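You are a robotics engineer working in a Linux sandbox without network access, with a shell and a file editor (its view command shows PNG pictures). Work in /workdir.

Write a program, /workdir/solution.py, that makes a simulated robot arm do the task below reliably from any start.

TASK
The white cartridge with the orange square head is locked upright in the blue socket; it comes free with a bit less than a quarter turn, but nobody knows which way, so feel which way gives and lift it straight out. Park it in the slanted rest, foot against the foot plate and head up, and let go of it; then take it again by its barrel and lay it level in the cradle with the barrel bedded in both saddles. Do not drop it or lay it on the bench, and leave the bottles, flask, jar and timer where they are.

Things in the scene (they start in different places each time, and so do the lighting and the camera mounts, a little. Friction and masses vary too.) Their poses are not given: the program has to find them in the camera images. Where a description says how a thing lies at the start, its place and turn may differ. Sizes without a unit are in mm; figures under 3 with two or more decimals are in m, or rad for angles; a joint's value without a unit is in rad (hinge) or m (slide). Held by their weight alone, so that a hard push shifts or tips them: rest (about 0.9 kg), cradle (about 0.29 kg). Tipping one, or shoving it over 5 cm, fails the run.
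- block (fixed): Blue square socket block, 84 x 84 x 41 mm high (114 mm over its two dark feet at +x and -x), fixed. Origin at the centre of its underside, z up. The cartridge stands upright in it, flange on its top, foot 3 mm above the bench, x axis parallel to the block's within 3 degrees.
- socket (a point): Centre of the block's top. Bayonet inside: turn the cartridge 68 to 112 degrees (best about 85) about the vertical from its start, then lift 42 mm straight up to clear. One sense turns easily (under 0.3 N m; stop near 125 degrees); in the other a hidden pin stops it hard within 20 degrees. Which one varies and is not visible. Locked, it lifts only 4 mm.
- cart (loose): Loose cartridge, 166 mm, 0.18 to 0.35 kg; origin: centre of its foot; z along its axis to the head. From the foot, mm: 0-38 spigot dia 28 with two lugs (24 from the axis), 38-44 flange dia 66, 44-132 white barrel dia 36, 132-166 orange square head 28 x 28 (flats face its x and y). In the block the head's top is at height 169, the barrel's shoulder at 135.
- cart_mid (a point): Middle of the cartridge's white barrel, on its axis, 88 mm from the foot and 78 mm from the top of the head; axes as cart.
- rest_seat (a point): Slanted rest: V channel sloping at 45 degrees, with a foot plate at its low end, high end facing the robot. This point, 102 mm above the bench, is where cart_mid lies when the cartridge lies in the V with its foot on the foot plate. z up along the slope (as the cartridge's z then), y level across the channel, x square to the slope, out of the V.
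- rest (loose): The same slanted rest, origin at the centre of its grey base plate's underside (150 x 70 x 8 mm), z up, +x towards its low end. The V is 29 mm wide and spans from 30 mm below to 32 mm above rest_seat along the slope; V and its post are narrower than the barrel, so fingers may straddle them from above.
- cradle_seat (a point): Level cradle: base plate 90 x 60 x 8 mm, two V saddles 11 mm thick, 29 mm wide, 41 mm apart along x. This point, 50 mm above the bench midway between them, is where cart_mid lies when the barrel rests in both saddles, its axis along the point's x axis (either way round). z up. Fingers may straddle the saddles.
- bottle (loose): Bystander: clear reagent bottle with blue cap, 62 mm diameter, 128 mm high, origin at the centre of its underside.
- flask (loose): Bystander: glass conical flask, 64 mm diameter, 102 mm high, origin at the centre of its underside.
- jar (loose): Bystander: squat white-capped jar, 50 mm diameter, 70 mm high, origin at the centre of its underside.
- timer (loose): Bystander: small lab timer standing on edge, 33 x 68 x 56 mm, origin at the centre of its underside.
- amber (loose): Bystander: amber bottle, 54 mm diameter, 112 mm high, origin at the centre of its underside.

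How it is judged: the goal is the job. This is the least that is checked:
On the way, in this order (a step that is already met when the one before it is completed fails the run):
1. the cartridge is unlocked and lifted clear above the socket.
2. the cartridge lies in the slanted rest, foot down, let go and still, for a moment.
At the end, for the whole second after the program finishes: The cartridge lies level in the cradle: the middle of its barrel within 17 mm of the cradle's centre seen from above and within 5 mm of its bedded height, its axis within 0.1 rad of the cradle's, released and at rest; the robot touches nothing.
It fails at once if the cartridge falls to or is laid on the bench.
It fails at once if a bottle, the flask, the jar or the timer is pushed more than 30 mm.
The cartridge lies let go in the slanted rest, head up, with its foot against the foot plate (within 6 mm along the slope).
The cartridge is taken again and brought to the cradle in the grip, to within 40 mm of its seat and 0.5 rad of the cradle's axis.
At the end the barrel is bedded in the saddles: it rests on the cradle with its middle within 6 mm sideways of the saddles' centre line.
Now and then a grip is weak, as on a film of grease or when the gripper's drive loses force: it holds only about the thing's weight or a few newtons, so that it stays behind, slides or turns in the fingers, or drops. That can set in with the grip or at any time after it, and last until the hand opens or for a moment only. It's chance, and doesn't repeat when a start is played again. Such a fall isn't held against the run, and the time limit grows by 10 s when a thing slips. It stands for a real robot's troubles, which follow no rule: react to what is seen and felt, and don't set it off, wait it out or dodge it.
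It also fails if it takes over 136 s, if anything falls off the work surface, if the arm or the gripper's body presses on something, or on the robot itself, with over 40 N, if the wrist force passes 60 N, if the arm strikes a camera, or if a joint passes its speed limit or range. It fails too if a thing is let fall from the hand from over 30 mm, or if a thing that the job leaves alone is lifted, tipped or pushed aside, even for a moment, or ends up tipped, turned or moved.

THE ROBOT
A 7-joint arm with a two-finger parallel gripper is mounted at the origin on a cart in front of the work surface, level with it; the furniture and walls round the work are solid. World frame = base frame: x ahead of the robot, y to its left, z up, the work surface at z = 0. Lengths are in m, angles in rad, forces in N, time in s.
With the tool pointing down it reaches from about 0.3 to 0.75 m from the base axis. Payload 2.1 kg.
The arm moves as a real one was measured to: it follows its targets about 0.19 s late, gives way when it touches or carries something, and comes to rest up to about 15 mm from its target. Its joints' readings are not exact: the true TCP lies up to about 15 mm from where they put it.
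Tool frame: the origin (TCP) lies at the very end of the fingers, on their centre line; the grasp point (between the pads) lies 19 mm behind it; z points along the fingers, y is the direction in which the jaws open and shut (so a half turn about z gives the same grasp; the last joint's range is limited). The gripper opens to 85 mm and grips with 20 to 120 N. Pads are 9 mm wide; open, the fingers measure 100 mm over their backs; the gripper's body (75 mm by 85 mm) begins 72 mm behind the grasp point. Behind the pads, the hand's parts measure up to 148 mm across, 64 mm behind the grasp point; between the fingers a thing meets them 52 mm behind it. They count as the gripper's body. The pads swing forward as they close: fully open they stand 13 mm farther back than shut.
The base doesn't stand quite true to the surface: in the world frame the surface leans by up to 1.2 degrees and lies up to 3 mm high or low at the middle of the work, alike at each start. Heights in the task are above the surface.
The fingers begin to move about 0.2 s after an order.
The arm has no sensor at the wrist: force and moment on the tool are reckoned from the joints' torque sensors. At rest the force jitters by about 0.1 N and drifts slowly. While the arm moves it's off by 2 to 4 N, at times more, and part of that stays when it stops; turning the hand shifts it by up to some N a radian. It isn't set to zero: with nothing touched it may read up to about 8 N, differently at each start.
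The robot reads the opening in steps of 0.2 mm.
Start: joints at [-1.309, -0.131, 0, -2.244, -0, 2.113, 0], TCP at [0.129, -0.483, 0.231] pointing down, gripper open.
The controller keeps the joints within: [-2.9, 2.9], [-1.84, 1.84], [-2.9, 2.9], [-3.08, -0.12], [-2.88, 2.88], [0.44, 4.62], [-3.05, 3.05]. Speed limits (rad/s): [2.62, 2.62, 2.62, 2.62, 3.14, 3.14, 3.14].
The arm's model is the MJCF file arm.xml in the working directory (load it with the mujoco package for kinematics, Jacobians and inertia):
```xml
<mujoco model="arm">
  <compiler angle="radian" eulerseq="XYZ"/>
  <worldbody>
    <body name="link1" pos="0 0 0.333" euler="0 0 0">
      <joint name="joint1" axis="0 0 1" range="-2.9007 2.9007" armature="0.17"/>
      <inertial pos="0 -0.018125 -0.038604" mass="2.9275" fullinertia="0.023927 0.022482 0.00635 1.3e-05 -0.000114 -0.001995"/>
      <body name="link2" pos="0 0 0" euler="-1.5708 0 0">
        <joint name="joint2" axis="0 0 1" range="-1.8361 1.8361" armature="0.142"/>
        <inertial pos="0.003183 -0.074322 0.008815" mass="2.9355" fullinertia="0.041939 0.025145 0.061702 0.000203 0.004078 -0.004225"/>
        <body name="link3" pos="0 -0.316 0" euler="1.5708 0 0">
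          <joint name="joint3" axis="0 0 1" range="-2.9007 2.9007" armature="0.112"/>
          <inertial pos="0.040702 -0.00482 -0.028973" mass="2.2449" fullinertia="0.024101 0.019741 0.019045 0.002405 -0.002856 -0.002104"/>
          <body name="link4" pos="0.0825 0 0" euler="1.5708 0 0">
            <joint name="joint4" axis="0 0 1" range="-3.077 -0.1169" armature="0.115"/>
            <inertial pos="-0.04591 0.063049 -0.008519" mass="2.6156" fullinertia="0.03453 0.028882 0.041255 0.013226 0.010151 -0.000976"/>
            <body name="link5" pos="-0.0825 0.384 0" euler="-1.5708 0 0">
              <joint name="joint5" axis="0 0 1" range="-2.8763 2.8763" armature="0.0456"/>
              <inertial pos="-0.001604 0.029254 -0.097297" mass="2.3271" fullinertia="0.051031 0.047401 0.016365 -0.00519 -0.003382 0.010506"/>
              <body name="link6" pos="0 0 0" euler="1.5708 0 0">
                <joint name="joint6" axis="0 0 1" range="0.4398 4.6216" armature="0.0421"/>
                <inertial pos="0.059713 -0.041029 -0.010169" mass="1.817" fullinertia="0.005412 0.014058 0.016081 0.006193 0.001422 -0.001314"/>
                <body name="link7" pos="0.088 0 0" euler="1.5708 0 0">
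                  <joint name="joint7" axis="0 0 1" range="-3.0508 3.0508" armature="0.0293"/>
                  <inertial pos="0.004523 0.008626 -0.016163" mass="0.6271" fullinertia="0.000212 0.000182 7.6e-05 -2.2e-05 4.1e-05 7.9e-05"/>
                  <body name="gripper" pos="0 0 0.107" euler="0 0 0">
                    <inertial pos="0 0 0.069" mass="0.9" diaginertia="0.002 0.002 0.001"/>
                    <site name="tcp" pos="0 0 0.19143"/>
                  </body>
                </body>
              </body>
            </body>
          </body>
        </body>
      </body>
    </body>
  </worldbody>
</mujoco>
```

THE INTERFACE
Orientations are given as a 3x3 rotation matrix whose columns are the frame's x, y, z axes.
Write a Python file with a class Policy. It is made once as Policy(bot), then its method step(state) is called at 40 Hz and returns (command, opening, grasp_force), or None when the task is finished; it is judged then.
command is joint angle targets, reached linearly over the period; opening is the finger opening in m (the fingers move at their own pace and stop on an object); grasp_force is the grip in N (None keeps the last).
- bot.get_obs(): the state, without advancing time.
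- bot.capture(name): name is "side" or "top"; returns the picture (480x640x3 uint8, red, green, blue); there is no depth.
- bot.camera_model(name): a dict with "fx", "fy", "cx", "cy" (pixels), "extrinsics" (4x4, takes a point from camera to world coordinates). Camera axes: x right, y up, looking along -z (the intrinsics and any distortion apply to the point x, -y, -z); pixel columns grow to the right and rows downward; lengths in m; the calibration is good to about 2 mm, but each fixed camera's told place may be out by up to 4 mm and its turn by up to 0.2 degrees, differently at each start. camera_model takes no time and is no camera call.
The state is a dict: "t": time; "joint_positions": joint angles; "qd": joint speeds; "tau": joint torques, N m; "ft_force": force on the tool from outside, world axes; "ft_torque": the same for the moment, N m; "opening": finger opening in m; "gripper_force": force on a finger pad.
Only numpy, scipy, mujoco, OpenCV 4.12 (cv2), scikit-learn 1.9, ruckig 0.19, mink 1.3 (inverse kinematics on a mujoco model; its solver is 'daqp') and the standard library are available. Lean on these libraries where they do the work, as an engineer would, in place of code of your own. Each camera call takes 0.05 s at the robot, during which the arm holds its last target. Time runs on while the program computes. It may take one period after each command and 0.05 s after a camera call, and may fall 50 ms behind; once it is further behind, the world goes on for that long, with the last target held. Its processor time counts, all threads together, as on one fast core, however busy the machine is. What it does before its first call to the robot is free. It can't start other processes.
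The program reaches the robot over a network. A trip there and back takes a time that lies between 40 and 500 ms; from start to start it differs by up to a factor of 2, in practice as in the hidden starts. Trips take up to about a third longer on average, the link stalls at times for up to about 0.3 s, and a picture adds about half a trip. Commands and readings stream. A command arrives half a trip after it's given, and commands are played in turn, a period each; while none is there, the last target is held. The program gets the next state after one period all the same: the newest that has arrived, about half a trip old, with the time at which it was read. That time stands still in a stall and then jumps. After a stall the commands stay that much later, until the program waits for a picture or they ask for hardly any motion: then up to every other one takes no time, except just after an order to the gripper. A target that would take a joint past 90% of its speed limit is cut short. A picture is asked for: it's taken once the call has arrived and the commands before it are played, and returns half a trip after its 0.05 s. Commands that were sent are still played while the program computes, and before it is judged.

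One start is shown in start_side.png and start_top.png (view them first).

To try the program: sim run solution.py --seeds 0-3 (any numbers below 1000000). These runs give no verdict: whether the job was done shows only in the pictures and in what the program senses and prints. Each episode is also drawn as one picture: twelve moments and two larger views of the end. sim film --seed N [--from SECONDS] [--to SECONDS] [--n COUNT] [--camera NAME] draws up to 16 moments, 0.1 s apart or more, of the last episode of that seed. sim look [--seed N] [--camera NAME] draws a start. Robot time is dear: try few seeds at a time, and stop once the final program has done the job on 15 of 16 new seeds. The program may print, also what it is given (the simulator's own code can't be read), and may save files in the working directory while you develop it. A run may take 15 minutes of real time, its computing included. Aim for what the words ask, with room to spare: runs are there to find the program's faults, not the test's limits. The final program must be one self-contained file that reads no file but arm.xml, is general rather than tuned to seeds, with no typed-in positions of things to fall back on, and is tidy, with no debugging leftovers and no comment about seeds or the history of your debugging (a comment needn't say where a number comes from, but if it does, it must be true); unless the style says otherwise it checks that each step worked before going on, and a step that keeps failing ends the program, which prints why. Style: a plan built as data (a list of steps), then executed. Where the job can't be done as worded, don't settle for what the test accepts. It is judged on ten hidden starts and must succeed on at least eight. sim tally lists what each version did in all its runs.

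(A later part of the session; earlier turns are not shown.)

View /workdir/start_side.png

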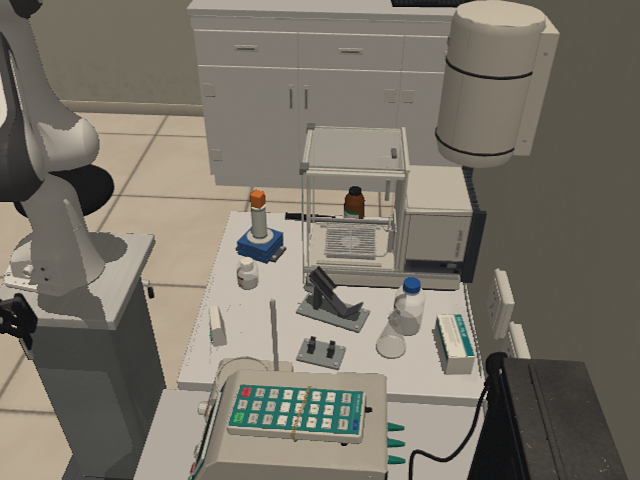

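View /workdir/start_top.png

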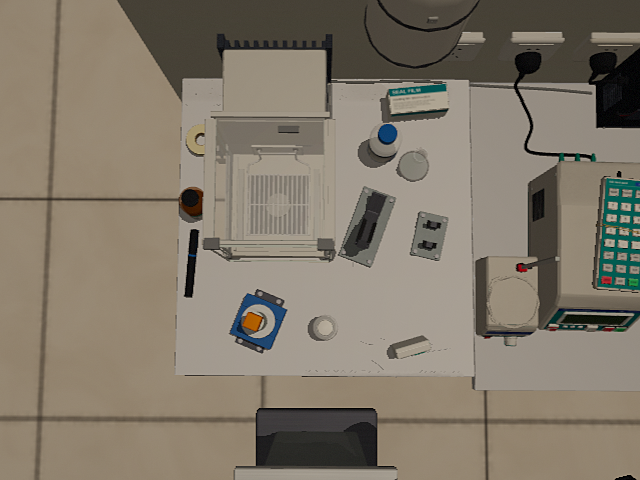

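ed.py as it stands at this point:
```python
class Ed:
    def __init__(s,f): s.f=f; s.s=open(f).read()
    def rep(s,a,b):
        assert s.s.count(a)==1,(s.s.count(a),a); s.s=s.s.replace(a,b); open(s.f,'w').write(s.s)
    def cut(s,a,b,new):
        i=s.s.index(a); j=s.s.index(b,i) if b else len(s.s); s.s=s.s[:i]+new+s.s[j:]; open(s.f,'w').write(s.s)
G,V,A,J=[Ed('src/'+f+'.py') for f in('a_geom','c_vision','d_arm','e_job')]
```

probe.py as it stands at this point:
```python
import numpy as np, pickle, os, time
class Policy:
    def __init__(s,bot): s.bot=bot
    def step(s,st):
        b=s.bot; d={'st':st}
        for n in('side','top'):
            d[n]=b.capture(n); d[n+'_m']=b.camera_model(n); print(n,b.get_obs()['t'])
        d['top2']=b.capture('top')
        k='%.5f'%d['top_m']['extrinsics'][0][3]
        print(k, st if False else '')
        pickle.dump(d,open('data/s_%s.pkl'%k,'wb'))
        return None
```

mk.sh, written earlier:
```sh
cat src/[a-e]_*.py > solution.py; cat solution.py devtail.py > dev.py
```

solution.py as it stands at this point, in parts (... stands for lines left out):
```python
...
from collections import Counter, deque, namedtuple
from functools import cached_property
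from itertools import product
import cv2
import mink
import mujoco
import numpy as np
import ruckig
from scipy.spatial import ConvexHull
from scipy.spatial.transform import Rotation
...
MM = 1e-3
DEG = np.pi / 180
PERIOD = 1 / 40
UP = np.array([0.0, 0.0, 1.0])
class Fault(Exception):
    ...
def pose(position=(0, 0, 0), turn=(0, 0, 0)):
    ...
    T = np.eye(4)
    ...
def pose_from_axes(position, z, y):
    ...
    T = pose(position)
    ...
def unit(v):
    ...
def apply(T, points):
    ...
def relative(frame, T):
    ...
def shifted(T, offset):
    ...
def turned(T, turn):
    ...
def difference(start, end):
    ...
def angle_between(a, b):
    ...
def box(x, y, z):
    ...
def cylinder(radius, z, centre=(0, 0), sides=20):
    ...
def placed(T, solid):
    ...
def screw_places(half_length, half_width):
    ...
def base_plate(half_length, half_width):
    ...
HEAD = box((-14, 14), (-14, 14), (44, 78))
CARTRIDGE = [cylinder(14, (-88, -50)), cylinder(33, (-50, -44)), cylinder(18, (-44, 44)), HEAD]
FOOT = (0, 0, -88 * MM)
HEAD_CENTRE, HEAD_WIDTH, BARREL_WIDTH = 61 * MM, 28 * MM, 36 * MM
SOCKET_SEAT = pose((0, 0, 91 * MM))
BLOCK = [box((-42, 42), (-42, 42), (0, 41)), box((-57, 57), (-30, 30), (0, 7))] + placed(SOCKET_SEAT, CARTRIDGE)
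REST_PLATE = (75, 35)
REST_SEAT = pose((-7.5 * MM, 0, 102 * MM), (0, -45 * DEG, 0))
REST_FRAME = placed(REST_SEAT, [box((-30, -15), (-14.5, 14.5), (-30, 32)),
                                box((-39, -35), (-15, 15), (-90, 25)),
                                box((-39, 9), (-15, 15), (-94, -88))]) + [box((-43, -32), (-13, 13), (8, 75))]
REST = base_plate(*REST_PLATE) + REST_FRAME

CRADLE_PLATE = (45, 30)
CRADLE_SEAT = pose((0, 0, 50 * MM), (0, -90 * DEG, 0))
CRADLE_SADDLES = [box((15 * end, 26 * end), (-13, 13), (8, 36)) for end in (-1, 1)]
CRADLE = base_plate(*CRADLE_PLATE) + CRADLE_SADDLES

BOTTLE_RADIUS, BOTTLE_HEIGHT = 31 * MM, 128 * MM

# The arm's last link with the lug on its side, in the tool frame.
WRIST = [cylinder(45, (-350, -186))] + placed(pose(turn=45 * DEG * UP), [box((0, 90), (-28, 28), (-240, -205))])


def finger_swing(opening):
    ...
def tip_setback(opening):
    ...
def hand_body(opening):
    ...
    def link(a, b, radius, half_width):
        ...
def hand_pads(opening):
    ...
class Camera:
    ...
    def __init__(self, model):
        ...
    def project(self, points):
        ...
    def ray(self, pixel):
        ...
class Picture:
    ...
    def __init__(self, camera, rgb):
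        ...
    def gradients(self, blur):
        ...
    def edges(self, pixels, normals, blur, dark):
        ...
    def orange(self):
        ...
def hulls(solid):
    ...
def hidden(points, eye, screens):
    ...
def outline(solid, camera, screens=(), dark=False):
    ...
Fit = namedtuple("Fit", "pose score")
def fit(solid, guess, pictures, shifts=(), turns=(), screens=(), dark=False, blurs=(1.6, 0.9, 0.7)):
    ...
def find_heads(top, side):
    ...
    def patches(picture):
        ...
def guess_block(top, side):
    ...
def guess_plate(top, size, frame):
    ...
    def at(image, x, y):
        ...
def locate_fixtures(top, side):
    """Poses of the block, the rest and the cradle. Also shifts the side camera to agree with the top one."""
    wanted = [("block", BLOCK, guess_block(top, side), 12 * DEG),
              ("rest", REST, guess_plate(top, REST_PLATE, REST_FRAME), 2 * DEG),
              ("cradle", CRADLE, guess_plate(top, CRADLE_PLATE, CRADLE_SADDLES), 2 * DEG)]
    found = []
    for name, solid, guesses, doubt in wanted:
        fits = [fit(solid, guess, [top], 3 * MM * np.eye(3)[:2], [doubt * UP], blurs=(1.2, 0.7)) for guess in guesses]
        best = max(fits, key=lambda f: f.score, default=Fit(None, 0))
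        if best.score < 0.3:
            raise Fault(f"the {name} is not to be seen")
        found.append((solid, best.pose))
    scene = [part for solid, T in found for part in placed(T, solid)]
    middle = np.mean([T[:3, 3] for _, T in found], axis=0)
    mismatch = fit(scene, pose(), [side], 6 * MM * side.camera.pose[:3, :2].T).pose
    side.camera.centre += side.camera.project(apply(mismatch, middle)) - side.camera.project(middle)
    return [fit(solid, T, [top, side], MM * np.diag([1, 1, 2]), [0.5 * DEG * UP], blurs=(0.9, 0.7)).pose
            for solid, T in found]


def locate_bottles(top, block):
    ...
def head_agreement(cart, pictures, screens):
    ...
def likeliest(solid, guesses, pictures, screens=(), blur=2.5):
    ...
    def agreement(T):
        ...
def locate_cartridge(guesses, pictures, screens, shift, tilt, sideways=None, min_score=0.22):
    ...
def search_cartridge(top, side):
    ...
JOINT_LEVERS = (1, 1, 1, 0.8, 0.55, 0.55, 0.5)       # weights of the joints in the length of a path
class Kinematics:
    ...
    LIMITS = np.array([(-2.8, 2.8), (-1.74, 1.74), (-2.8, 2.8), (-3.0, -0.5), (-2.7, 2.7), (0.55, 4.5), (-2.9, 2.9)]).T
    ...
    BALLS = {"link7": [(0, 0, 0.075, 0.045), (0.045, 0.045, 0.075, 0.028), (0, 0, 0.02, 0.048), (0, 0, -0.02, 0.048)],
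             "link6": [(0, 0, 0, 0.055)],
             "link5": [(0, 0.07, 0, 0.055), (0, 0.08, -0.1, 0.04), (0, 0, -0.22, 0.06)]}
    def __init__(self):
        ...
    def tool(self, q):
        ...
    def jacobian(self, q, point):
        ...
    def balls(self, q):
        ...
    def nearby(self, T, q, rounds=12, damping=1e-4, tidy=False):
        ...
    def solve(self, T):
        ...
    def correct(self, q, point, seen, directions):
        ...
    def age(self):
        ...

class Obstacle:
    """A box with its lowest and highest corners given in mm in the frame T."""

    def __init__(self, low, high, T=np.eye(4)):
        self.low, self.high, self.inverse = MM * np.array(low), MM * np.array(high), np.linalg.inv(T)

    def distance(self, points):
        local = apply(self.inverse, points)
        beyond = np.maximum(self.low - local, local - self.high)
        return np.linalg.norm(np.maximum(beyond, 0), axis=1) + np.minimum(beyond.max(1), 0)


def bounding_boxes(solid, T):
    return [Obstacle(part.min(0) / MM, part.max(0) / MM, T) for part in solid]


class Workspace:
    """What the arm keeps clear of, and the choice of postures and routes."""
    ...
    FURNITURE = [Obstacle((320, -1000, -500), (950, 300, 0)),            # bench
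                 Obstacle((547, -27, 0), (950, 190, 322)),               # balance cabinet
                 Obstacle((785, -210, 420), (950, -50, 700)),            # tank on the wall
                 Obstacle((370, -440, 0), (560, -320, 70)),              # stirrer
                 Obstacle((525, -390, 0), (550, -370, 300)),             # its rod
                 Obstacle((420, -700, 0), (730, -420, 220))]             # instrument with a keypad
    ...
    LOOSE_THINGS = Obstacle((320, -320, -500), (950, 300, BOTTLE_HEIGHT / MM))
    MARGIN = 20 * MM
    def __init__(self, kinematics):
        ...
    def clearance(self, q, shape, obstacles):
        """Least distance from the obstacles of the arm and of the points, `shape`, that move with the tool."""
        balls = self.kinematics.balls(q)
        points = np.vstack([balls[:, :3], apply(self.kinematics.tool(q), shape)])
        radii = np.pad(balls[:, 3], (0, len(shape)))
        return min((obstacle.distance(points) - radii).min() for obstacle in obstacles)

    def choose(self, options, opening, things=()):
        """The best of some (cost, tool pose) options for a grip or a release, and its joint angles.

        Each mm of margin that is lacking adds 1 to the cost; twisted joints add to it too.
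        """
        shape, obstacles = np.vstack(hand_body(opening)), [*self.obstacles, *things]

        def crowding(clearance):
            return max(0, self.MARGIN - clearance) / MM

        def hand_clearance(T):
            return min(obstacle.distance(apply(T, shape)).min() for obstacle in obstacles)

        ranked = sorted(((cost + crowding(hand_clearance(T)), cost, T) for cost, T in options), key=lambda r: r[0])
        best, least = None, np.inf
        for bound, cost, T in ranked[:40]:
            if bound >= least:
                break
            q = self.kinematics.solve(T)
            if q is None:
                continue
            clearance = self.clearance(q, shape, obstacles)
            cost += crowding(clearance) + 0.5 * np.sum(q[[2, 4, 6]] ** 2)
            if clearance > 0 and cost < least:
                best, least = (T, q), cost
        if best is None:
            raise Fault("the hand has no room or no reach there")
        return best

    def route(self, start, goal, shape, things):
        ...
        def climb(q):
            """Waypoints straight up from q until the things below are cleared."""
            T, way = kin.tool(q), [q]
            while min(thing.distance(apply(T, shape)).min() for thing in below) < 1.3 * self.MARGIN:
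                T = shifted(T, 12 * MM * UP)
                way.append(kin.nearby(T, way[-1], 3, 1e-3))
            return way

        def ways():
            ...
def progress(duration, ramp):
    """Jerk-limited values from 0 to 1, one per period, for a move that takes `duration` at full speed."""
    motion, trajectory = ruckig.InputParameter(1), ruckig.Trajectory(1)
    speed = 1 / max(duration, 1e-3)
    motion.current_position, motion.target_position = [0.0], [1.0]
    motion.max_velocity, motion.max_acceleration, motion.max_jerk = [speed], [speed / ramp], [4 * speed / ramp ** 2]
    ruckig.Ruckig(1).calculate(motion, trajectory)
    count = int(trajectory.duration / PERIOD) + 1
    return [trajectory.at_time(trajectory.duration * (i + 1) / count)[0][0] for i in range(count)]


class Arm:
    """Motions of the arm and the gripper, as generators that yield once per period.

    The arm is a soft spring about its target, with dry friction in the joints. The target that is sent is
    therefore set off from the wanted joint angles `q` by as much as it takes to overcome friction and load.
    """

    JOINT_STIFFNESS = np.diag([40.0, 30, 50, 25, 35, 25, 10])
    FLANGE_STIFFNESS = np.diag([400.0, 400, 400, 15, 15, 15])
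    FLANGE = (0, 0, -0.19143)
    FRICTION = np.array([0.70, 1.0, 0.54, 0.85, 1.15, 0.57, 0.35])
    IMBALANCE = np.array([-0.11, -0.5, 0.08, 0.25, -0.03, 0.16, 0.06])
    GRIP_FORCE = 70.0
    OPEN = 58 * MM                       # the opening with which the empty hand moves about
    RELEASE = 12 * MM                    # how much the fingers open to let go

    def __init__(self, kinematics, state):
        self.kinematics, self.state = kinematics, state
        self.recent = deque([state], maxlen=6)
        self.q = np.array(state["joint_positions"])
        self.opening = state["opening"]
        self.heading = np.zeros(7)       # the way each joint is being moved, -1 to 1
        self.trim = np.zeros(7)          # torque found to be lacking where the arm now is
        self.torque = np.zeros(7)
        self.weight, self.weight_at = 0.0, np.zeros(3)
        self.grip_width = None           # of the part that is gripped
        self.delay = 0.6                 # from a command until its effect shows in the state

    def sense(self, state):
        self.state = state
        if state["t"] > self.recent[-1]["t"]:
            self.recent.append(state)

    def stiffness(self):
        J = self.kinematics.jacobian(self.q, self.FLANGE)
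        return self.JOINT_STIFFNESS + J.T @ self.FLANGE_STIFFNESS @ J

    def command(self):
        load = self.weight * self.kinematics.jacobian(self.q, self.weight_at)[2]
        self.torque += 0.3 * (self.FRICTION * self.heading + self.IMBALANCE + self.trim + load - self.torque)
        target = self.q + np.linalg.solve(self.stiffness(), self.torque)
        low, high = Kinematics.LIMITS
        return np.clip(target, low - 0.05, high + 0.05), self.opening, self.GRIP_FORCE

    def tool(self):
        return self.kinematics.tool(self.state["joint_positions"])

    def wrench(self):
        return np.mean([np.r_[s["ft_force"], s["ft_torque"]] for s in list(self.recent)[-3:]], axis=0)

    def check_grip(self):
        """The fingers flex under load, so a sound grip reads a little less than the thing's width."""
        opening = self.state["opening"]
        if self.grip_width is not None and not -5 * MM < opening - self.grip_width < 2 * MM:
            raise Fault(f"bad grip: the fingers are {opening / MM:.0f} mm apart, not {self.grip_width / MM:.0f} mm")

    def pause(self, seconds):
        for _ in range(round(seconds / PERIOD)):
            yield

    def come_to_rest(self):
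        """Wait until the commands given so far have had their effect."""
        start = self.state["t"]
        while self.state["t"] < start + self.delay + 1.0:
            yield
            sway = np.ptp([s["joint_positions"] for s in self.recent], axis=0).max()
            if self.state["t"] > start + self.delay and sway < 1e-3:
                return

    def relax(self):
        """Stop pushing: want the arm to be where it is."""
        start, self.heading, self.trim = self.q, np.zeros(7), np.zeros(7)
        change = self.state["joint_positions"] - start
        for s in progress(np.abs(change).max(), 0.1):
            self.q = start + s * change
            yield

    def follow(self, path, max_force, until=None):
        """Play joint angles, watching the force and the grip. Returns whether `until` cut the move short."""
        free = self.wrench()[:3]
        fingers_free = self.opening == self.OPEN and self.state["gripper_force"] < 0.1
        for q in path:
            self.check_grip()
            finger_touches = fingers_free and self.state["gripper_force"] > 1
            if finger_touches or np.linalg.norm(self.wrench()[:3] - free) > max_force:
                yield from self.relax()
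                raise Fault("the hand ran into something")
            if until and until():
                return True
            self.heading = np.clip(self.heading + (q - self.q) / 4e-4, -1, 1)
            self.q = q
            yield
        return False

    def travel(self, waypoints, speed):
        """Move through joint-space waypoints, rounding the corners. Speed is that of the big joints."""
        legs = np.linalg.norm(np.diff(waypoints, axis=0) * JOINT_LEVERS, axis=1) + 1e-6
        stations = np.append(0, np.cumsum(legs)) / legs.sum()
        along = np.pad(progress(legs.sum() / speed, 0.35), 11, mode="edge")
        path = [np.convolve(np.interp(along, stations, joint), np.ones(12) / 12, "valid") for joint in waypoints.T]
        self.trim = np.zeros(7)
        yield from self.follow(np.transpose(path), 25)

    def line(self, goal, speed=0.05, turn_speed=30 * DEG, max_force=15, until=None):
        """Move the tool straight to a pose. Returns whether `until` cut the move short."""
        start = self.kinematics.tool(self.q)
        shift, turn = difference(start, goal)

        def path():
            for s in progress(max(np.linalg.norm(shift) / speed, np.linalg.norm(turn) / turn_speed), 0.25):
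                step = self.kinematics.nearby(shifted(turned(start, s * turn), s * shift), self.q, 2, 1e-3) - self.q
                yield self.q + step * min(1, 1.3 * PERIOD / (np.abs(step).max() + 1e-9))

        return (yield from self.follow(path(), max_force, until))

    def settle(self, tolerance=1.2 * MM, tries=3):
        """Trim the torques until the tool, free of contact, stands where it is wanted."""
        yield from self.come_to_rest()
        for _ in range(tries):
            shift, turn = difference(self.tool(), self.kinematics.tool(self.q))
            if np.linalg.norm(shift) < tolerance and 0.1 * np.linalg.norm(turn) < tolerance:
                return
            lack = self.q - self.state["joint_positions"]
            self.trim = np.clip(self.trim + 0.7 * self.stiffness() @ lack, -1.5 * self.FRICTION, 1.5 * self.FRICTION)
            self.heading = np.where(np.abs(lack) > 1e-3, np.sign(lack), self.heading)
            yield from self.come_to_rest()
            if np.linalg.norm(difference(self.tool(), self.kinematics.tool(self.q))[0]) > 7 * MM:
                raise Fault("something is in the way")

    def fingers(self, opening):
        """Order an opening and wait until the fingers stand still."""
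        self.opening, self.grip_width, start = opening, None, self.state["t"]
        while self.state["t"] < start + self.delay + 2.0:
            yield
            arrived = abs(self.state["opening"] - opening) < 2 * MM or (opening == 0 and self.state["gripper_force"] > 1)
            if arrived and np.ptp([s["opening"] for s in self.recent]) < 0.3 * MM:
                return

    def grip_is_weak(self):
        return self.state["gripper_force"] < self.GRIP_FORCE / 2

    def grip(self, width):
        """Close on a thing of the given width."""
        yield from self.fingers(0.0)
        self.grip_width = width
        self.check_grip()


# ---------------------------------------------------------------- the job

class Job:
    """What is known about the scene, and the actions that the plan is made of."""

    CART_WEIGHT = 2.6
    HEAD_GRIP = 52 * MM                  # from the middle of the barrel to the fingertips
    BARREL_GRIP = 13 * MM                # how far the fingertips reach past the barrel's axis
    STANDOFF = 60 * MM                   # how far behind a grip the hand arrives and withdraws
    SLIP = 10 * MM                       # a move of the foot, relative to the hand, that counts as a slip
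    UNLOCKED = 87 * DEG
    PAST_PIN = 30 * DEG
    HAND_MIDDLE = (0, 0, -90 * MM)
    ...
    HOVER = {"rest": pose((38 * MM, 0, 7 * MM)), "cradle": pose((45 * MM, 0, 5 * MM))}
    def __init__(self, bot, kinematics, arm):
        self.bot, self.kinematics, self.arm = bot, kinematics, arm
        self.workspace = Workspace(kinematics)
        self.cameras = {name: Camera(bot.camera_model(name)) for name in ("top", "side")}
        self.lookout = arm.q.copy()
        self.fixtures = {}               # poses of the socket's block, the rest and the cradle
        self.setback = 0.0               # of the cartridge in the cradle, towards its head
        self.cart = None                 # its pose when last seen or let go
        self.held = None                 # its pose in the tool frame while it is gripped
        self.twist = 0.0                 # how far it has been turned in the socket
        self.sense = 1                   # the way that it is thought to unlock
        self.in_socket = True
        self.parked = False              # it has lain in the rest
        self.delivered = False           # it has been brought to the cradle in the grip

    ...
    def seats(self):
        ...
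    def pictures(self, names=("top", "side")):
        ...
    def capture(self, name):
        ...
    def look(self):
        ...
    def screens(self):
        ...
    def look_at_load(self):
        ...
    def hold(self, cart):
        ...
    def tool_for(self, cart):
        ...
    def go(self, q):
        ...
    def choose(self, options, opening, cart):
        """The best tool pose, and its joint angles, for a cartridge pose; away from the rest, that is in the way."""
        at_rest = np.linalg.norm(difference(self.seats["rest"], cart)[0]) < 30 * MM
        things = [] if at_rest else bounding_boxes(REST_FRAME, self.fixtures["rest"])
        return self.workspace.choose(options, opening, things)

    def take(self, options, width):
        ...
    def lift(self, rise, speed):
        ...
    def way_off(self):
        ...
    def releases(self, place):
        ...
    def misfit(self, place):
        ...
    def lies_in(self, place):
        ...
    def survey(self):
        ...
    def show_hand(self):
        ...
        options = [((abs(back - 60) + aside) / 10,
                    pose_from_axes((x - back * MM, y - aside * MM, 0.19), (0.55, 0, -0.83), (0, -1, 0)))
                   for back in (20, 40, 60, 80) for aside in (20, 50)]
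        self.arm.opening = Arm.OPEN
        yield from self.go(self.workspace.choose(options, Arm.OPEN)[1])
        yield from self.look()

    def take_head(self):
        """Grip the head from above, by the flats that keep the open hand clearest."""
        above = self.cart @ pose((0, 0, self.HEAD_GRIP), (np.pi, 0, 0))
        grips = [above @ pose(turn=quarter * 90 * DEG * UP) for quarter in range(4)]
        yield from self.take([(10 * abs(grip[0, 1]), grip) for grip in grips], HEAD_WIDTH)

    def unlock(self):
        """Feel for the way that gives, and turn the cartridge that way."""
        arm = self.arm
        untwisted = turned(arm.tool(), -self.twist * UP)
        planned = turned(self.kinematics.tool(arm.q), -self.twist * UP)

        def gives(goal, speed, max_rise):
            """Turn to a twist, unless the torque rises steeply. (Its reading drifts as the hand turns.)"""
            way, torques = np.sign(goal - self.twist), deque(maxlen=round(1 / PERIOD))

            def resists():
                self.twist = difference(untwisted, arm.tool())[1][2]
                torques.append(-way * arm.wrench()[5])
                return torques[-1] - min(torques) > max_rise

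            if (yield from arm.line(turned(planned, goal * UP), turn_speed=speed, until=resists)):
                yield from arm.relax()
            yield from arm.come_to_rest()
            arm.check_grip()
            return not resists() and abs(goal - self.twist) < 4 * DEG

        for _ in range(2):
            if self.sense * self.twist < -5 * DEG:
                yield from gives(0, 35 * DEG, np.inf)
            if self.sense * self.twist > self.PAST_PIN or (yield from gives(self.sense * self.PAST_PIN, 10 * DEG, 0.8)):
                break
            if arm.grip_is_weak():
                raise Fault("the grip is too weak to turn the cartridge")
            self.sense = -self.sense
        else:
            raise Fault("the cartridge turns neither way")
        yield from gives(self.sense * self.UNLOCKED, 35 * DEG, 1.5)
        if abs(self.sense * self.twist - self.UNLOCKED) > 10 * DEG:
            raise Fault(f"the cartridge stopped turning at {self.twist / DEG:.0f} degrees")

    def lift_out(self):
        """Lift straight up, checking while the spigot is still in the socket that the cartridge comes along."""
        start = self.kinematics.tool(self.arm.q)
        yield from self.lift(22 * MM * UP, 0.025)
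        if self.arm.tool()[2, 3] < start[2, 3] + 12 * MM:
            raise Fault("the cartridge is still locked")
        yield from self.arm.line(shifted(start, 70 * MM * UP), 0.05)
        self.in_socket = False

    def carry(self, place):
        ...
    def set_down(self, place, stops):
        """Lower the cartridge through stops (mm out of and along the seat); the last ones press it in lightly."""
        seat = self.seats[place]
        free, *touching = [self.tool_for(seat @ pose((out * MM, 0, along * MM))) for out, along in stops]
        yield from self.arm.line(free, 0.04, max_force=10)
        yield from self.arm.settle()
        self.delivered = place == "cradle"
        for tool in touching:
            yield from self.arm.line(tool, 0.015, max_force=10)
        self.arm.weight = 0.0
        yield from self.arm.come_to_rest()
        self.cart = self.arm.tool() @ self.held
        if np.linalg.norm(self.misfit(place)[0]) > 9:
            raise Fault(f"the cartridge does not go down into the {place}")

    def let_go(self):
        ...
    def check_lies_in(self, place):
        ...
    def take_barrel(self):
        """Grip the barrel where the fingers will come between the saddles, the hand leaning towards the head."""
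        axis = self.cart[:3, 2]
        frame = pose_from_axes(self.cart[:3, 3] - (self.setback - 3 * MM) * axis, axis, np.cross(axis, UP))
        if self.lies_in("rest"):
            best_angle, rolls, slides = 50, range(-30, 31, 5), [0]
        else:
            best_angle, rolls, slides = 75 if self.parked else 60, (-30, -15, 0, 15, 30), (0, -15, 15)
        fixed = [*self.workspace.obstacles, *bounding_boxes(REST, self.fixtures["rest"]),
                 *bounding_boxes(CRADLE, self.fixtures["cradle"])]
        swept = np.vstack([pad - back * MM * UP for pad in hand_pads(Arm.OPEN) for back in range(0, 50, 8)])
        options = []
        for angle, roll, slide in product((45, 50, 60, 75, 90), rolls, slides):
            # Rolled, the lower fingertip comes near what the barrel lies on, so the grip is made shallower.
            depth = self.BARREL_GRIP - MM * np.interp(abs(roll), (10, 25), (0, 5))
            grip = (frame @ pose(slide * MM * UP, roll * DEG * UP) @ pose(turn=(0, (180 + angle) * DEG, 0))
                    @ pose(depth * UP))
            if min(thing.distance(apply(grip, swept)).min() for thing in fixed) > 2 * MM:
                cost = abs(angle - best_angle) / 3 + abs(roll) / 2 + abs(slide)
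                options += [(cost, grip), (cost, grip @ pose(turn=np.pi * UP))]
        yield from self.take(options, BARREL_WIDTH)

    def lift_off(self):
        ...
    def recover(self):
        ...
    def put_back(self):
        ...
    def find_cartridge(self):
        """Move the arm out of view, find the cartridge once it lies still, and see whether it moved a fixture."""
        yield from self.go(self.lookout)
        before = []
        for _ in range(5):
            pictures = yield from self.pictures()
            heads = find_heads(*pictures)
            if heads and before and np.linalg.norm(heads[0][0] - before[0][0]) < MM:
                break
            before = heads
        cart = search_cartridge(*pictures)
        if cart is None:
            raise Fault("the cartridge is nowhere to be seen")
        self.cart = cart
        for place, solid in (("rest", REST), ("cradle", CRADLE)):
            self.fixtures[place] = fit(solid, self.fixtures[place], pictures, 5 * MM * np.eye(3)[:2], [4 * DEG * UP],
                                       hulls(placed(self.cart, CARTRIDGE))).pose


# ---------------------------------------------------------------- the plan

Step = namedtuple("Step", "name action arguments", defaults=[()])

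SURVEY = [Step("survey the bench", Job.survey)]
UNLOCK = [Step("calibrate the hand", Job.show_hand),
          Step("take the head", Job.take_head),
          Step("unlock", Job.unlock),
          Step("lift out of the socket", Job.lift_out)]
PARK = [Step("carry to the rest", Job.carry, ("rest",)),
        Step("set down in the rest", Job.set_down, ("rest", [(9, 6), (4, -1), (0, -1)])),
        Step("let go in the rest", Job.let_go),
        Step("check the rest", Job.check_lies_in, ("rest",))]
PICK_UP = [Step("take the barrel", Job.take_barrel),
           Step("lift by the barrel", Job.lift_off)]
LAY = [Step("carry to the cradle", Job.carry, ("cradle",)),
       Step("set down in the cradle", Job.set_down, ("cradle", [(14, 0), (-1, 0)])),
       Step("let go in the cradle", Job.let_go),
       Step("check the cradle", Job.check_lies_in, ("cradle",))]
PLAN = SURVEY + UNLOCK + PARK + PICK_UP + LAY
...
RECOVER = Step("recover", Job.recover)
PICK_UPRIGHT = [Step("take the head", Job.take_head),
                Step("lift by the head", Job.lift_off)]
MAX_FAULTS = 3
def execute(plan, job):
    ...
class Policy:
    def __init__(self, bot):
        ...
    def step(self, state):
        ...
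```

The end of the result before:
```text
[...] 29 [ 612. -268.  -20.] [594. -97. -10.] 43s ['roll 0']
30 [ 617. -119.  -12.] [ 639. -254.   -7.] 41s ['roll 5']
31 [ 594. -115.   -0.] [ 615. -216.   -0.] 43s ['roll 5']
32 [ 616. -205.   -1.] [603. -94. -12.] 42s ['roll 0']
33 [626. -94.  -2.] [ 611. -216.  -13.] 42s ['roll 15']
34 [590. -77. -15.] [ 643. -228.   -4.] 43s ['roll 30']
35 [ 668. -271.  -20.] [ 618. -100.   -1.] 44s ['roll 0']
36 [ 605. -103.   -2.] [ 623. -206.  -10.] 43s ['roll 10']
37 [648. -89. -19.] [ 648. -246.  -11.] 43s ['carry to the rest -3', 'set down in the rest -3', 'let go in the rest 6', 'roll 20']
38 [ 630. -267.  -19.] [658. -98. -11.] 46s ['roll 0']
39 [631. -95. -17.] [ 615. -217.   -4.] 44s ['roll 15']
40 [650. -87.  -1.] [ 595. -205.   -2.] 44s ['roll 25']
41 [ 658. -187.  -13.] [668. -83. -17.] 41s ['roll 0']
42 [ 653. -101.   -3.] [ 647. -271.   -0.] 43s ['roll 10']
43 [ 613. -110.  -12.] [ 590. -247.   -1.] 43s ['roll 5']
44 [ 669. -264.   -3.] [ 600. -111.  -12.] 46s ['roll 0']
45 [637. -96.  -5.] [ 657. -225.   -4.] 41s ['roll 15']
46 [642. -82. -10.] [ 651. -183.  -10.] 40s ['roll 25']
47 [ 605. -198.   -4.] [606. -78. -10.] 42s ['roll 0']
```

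```bash
cd /workdir; export OMP_NUM_THREADS=1; python - <<'E'
from ed import *
J.cut("    def take_head","    def unlock",'''    def take_head(self, slant=0.0):
        """Grip the head from above, by the flats that keep the open hand clearest; slanted about the jaws' axis."""
        centre = self.cart @ pose(HEAD_CENTRE * UP, (np.pi, 0, 0))
        grips = [centre @ pose(turn=quarter * 90 * DEG * UP) @ pose(turn=(0, slant, 0)) @ pose(self.HEAD_GRIP * UP)
                 for quarter in range(4)]
        yield from self.take([(10 * abs(grip[0, 1]) - 20 * grip[0, 2], grip @ pose(turn=flip * UP))
                              for grip in grips for flip in ((0, np.pi) if slant else (0,))], HEAD_WIDTH)

''')
J.rep("HEAD_GRIP = 52 * MM                  # from the middle of the barrel to the fingertips","HEAD_GRIP = 9 * MM                   # how far the fingertips reach past the head's centre")
J.rep("    def lift_out(self)",'''    def make_room(self, slant):
        """If a hand in line with the cartridge would be crowded at the rest, take the head again at a slant."""
        seat, hand = self.seats["rest"], np.vstack(hand_body(HEAD_WIDTH + Arm.RELEASE))
        _, tool = min(self.releases("rest"), key=lambda option: option[0])
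        hovering = apply(seat @ self.HOVER["rest"] @ relative(seat, tool), hand)
        if distance(hovering, self.workspace.obstacles) < 15 * MM:
            self.cart = turned(self.seats["socket"], self.twist * UP)
            yield from self.let_go()
            yield from self.take_head(slant)

    def lift_out(self)''')
J.rep('''          Step("lift out of''','''          Step("make room for parking", Job.make_room, (20 * DEG,)),
          Step("lift out of''')
A.rep("def bounding_boxes",'''def distance(points, obstacles, radii=0.0):
    """Least distance of any of the points, or of balls about them, from any of the obstacles."""
    return min((obstacle.distances(points) - radii).min() for obstacle in obstacles)


def bounding_boxes''')
A.rep("    def distance(self, points)","    def distances(self, points)")
A.rep('''        radii = np.pad(balls[:, 3], (0, len(shape)))
        return min((obstacle.distance(points) - radii).min() for obstacle in obstacles)
''','''        return distance(points, obstacles, np.pad(balls[:, 3], (0, len(shape))))
''')
A.cut("        def hand_clearance","        best, least",'''        ranked = sorted(((cost + crowding(distance(apply(T, shape), obstacles)), cost, T) for cost, T in options),
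                        key=lambda option: option[0])
''')
A.rep("min(thing.distance(apply(T, shape)).min() for thing in below)","distance(apply(T, shape), below)")
J.rep("min(thing.distance(apply(grip, swept)).min() for thing in fixed)","distance(apply(grip, swept), fixed)")
A.rep('''            arrived = abs(self.state["opening"] - opening) < 2 * MM or (opening == 0 and self.state["gripper_force"] > 1)
''','''            gripping = opening == 0 and self.state["gripper_force"] > 1
            arrived = gripping or abs(self.state["opening"] - opening) < 2 * MM
''')
J.rep('''        self.delivered = place == "cradle"
''','''        self.delivered = place == "cradle"
        hanging = self.arm.wrench()[2]
''')
J.rep('''        self.cart = self.arm.tool() @ self.held
        if np''','''        if self.arm.wrench()[2] - hanging < self.CART_WEIGHT / 3:        # the seat doesn't bear it yet
            yield from self.arm.line(shifted(touching[-1], -3 * MM * UP), 0.015, max_force=10)
            yield from self.arm.come_to_rest()
        self.cart = self.arm.tool() @ self.held
        if np''')
G.rep("BOTTLE_RADIUS, BOTTLE_HEIGHT","# The built-in instrument that hides the near edge of the bench from the side camera.\nINSTRUMENT = [box((450, 725), (-700, -425), (0, 190))]\n\nBOTTLE_RADIUS, BOTTLE_HEIGHT")
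V.rep("6 * MM * side.camera.pose[:3, :2].T).pose","6 * MM * side.camera.pose[:3, :2].T, screens=hulls(INSTRUMENT)).pose")
V.rep("[0.5 * DEG * UP], blurs=(0.9, 0.7))","[0.5 * DEG * UP], hulls(INSTRUMENT), blurs=(1.2, 0.7))")
V.rep('''    return [fit(solid, T, [top, side], MM * np.diag([1, 1, 2]), [0.5 * DEG * UP], hulls(INSTRUMENT), blurs=(1.2, 0.7)).pose
            for solid''','''    return [fit(solid, T, [top, side], MM * np.diag([1, 1, 2]), [0.5 * DEG * UP], hulls(INSTRUMENT),
                blurs=(1.2, 0.7)).pose for solid''')
J.rep("        self.sense = 1                   # the way that it is thought to unlock\n","        self.sense = 1                   # the way that it is thought to unlock\n")
J.rep('''for a cartridge pose; away from the rest, that is in the way."""''','''for a cartridge pose. Elsewhere, the rest is an obstacle."""''')
E
sh mk.sh;  awk 'length>120{print FILENAME": "FNR}' solution.py; for k in 0 1 2 3; do python t9.py $((k*12)) $((k*12+12)) > o9$k & done; wait; cat o9? | grep -E "rest|cradle|FAULT|head|room|barrel|socket|Err"; cat o9? | wc -l; cat o9? | grep -E "^(1|9|15|28|37) "
cat > probe2.py <<'E'
class Policy:
    def __init__(s,bot): s.bot=bot
    def step(s,st):
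        P=[Picture(Camera(s.bot.camera_model(n)),s.bot.capture(n)) for n in('top','side')]
        F=locate_fixtures(*P);print(*[np.round(np.r_[T[:3,3]/MM,np.arctan2(T[1,0],T[0,0])/DEG]) for T in F],len(locate_bottles(P[0],F[0])))
E
cat src/a_geom.py src/c_vision.py probe2.py > probe.py; sim run probe.py --seeds 200-229 | grep -vE "peaks|printed" | paste - - | cut -c1-9,55-
```

```text
7 [641. -76.  -4.] [ 608. -248.   -3.] 21s ['FAULT carry to the rest: there is no clear way for the arm']
13 [661. -78.  -4.] [ 611. -273.   -1.] 21s ['FAULT carry to the rest: there is no clear way for the arm']
28 [660. -76.  -5.] [ 593. -276.  -13.] 22s ['FAULT carry to the rest: there is no clear way for the arm']
37 [648. -89. -19.] [ 648. -246.  -11.] 49s ['make room for parking 9', 'roll 20']
48
1 [632. -73. -17.] [ 668. -247.  -12.] 49s ['roll 30']
9 [661. -74. -19.] [ 626. -228.  -19.] 49s ['roll 30']
15 [647. -80. -13.] [ 594. -218.  -17.] 48s ['roll 25']
28 [660. -76.  -5.] [ 593. -276.  -13.] 22s ['FAULT carry to the rest: there is no clear way for the arm']
37 [648. -89. -19.] [ 648. -246.  -11.] 49s ['make room for parking 9', 'roll 20']
seed 200:computed)	    [461. 161.  -1. -19.] [ 638. -277.    1.  -11.] [606. -89.  -0.  -3.] 1
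seed 201:computed)	    [423.  66.   0.   5.] [ 639. -171.   -0.  -18.] [ 577. -257.    0.  -18.] 1
seed 202:computed)	    [417. 153.  -0.  11.] [638. -92.  -0.  -2.] [ 630. -257.    1.   -7.] 1
seed 203:computed)	    [457. 140.   1. -15.] [ 626. -206.   -0.   -6.] [677. -81.  -1.  -6.] 1
seed 204:computed)	    [444. 155.  -0. -16.] [ 565. -212.    0.  -10.] [ 605. -102.   -0.   -8.] 1
seed 205:computed)	    [472. 135.  -1. -18.] [ 643. -272.    0.   -8.] [ 604. -144.    0.  -12.] 2
seed 206:omputed)	    [417. 114.   0. -10.] [ 611. -265.    0.  -13.] [ 661. -153.   -0.  -17.] 1
seed 207:computed)	    [410. 115.  -1.   4.] [ 627. -270.    1.  -20.] [ 633. -112.   -0.  -12.] 1
seed 208:computed)	    [415. 138.   1.   3.] [ 633. -273.   -0.  -21.] [ 644. -152.   -1.   -8.] 1
seed 209:computed)	    [413.  99.  -0. -28.] [ 625. -276.    0.  -22.] [ 664. -173.    0.  -18.] 1
seed 210:computed)	    [468. 113.  -1.   7.] [ 589. -205.    1.   -0.] [652. -90.  -0. -19.] 1
seed 211:omputed)	    [443. 142.   0.   8.] [555. -97.  -0.  -0.] [ 632. -214.    0.  -11.] 1
seed 212:computed)	    [443.  66.   1.  16.] [ 650. -268.   -1.  -14.] [592. -91.   0. -12.] 1
seed 213:computed)	    [425. 165.   1.  -6.] [620. -86.  -1.  -3.] [ 647. -234.    1.  -18.] 1
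seed 214:computed)	    [451.  48.  -0.  23.] [ 583. -232.    1.   -5.] [629. -85.   0.  -5.] 1
seed 215:computed)	    [445.  72.   0.  20.] [ 613. -250.    0.   -4.] [ 666. -111.    0.  -11.] 1
seed 216:computed)	    [431. 164.  -0.   6.] [648. -91.  -1. -11.] [ 659. -214.   -0.  -19.] 1
seed 217:computed)	    [458.  85.   1.   9.] [ 613. -256.   -2.  -22.] [ 653. -136.   -0.  -11.] 1
seed 218:computed)	    [432.  94.  -0.   8.] [ 643. -141.   -0.  -18.] [ 623. -252.    1.  -19.] 1
seed 219:omputed)	    [430.  85.   1.  28.] [ 649. -150.   -1.  -22.] [ 603. -248.    1.   -4.] 1
seed 220:computed)	    [424.  67.   0.  24.] [647. -98.  -1.  -9.] [ 606. -220.    0.   -8.] 1
seed 221:computed)	    [413. 114.  -0.  10.] [ 605. -131.    0.  -16.] [ 571. -229.   -0.  -16.] 1
seed 222:omputed)	    [466. 146.  -1.  21.] [ 595. -107.    0.   -7.] [ 576. -233.    1.   -6.] 1
seed 223:computed)	    [432.  85.   0. -11.] [ 634. -229.   -0.  -13.] [ 664. -128.   -0.  -18.] 1
seed 224:computed)	    [430.  71.   2. -22.] [ 633. -237.    0.  -12.] [603. -77.   0.  -9.] 1
seed 225:computed)	    [418. 119.   1. -16.] [ 590. -141.   -0.   -2.] [ 613. -245.   -0.   -0.] 1
seed 226:computed)	    [453.  75.  -0.  19.] [ 612. -276.    1.  -18.] [ 687. -101.   -0.  -17.] 1
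seed 227:computed)	    [436.  75.  -1.  -7.] [ 626. -257.    0.  -10.] [ 557. -141.   -0.   -9.] 1
seed 228:computed)	    [410. 131.  -1. -13.] [ 613. -202.    0.   -7.] [ 673. -104.    0.  -11.] 1
seed 229:computed)	    [452. 168.   0. -11.] [ 629. -126.   -0.  -15.] [ 646. -236.    0.  -21.] 1
30 run
```

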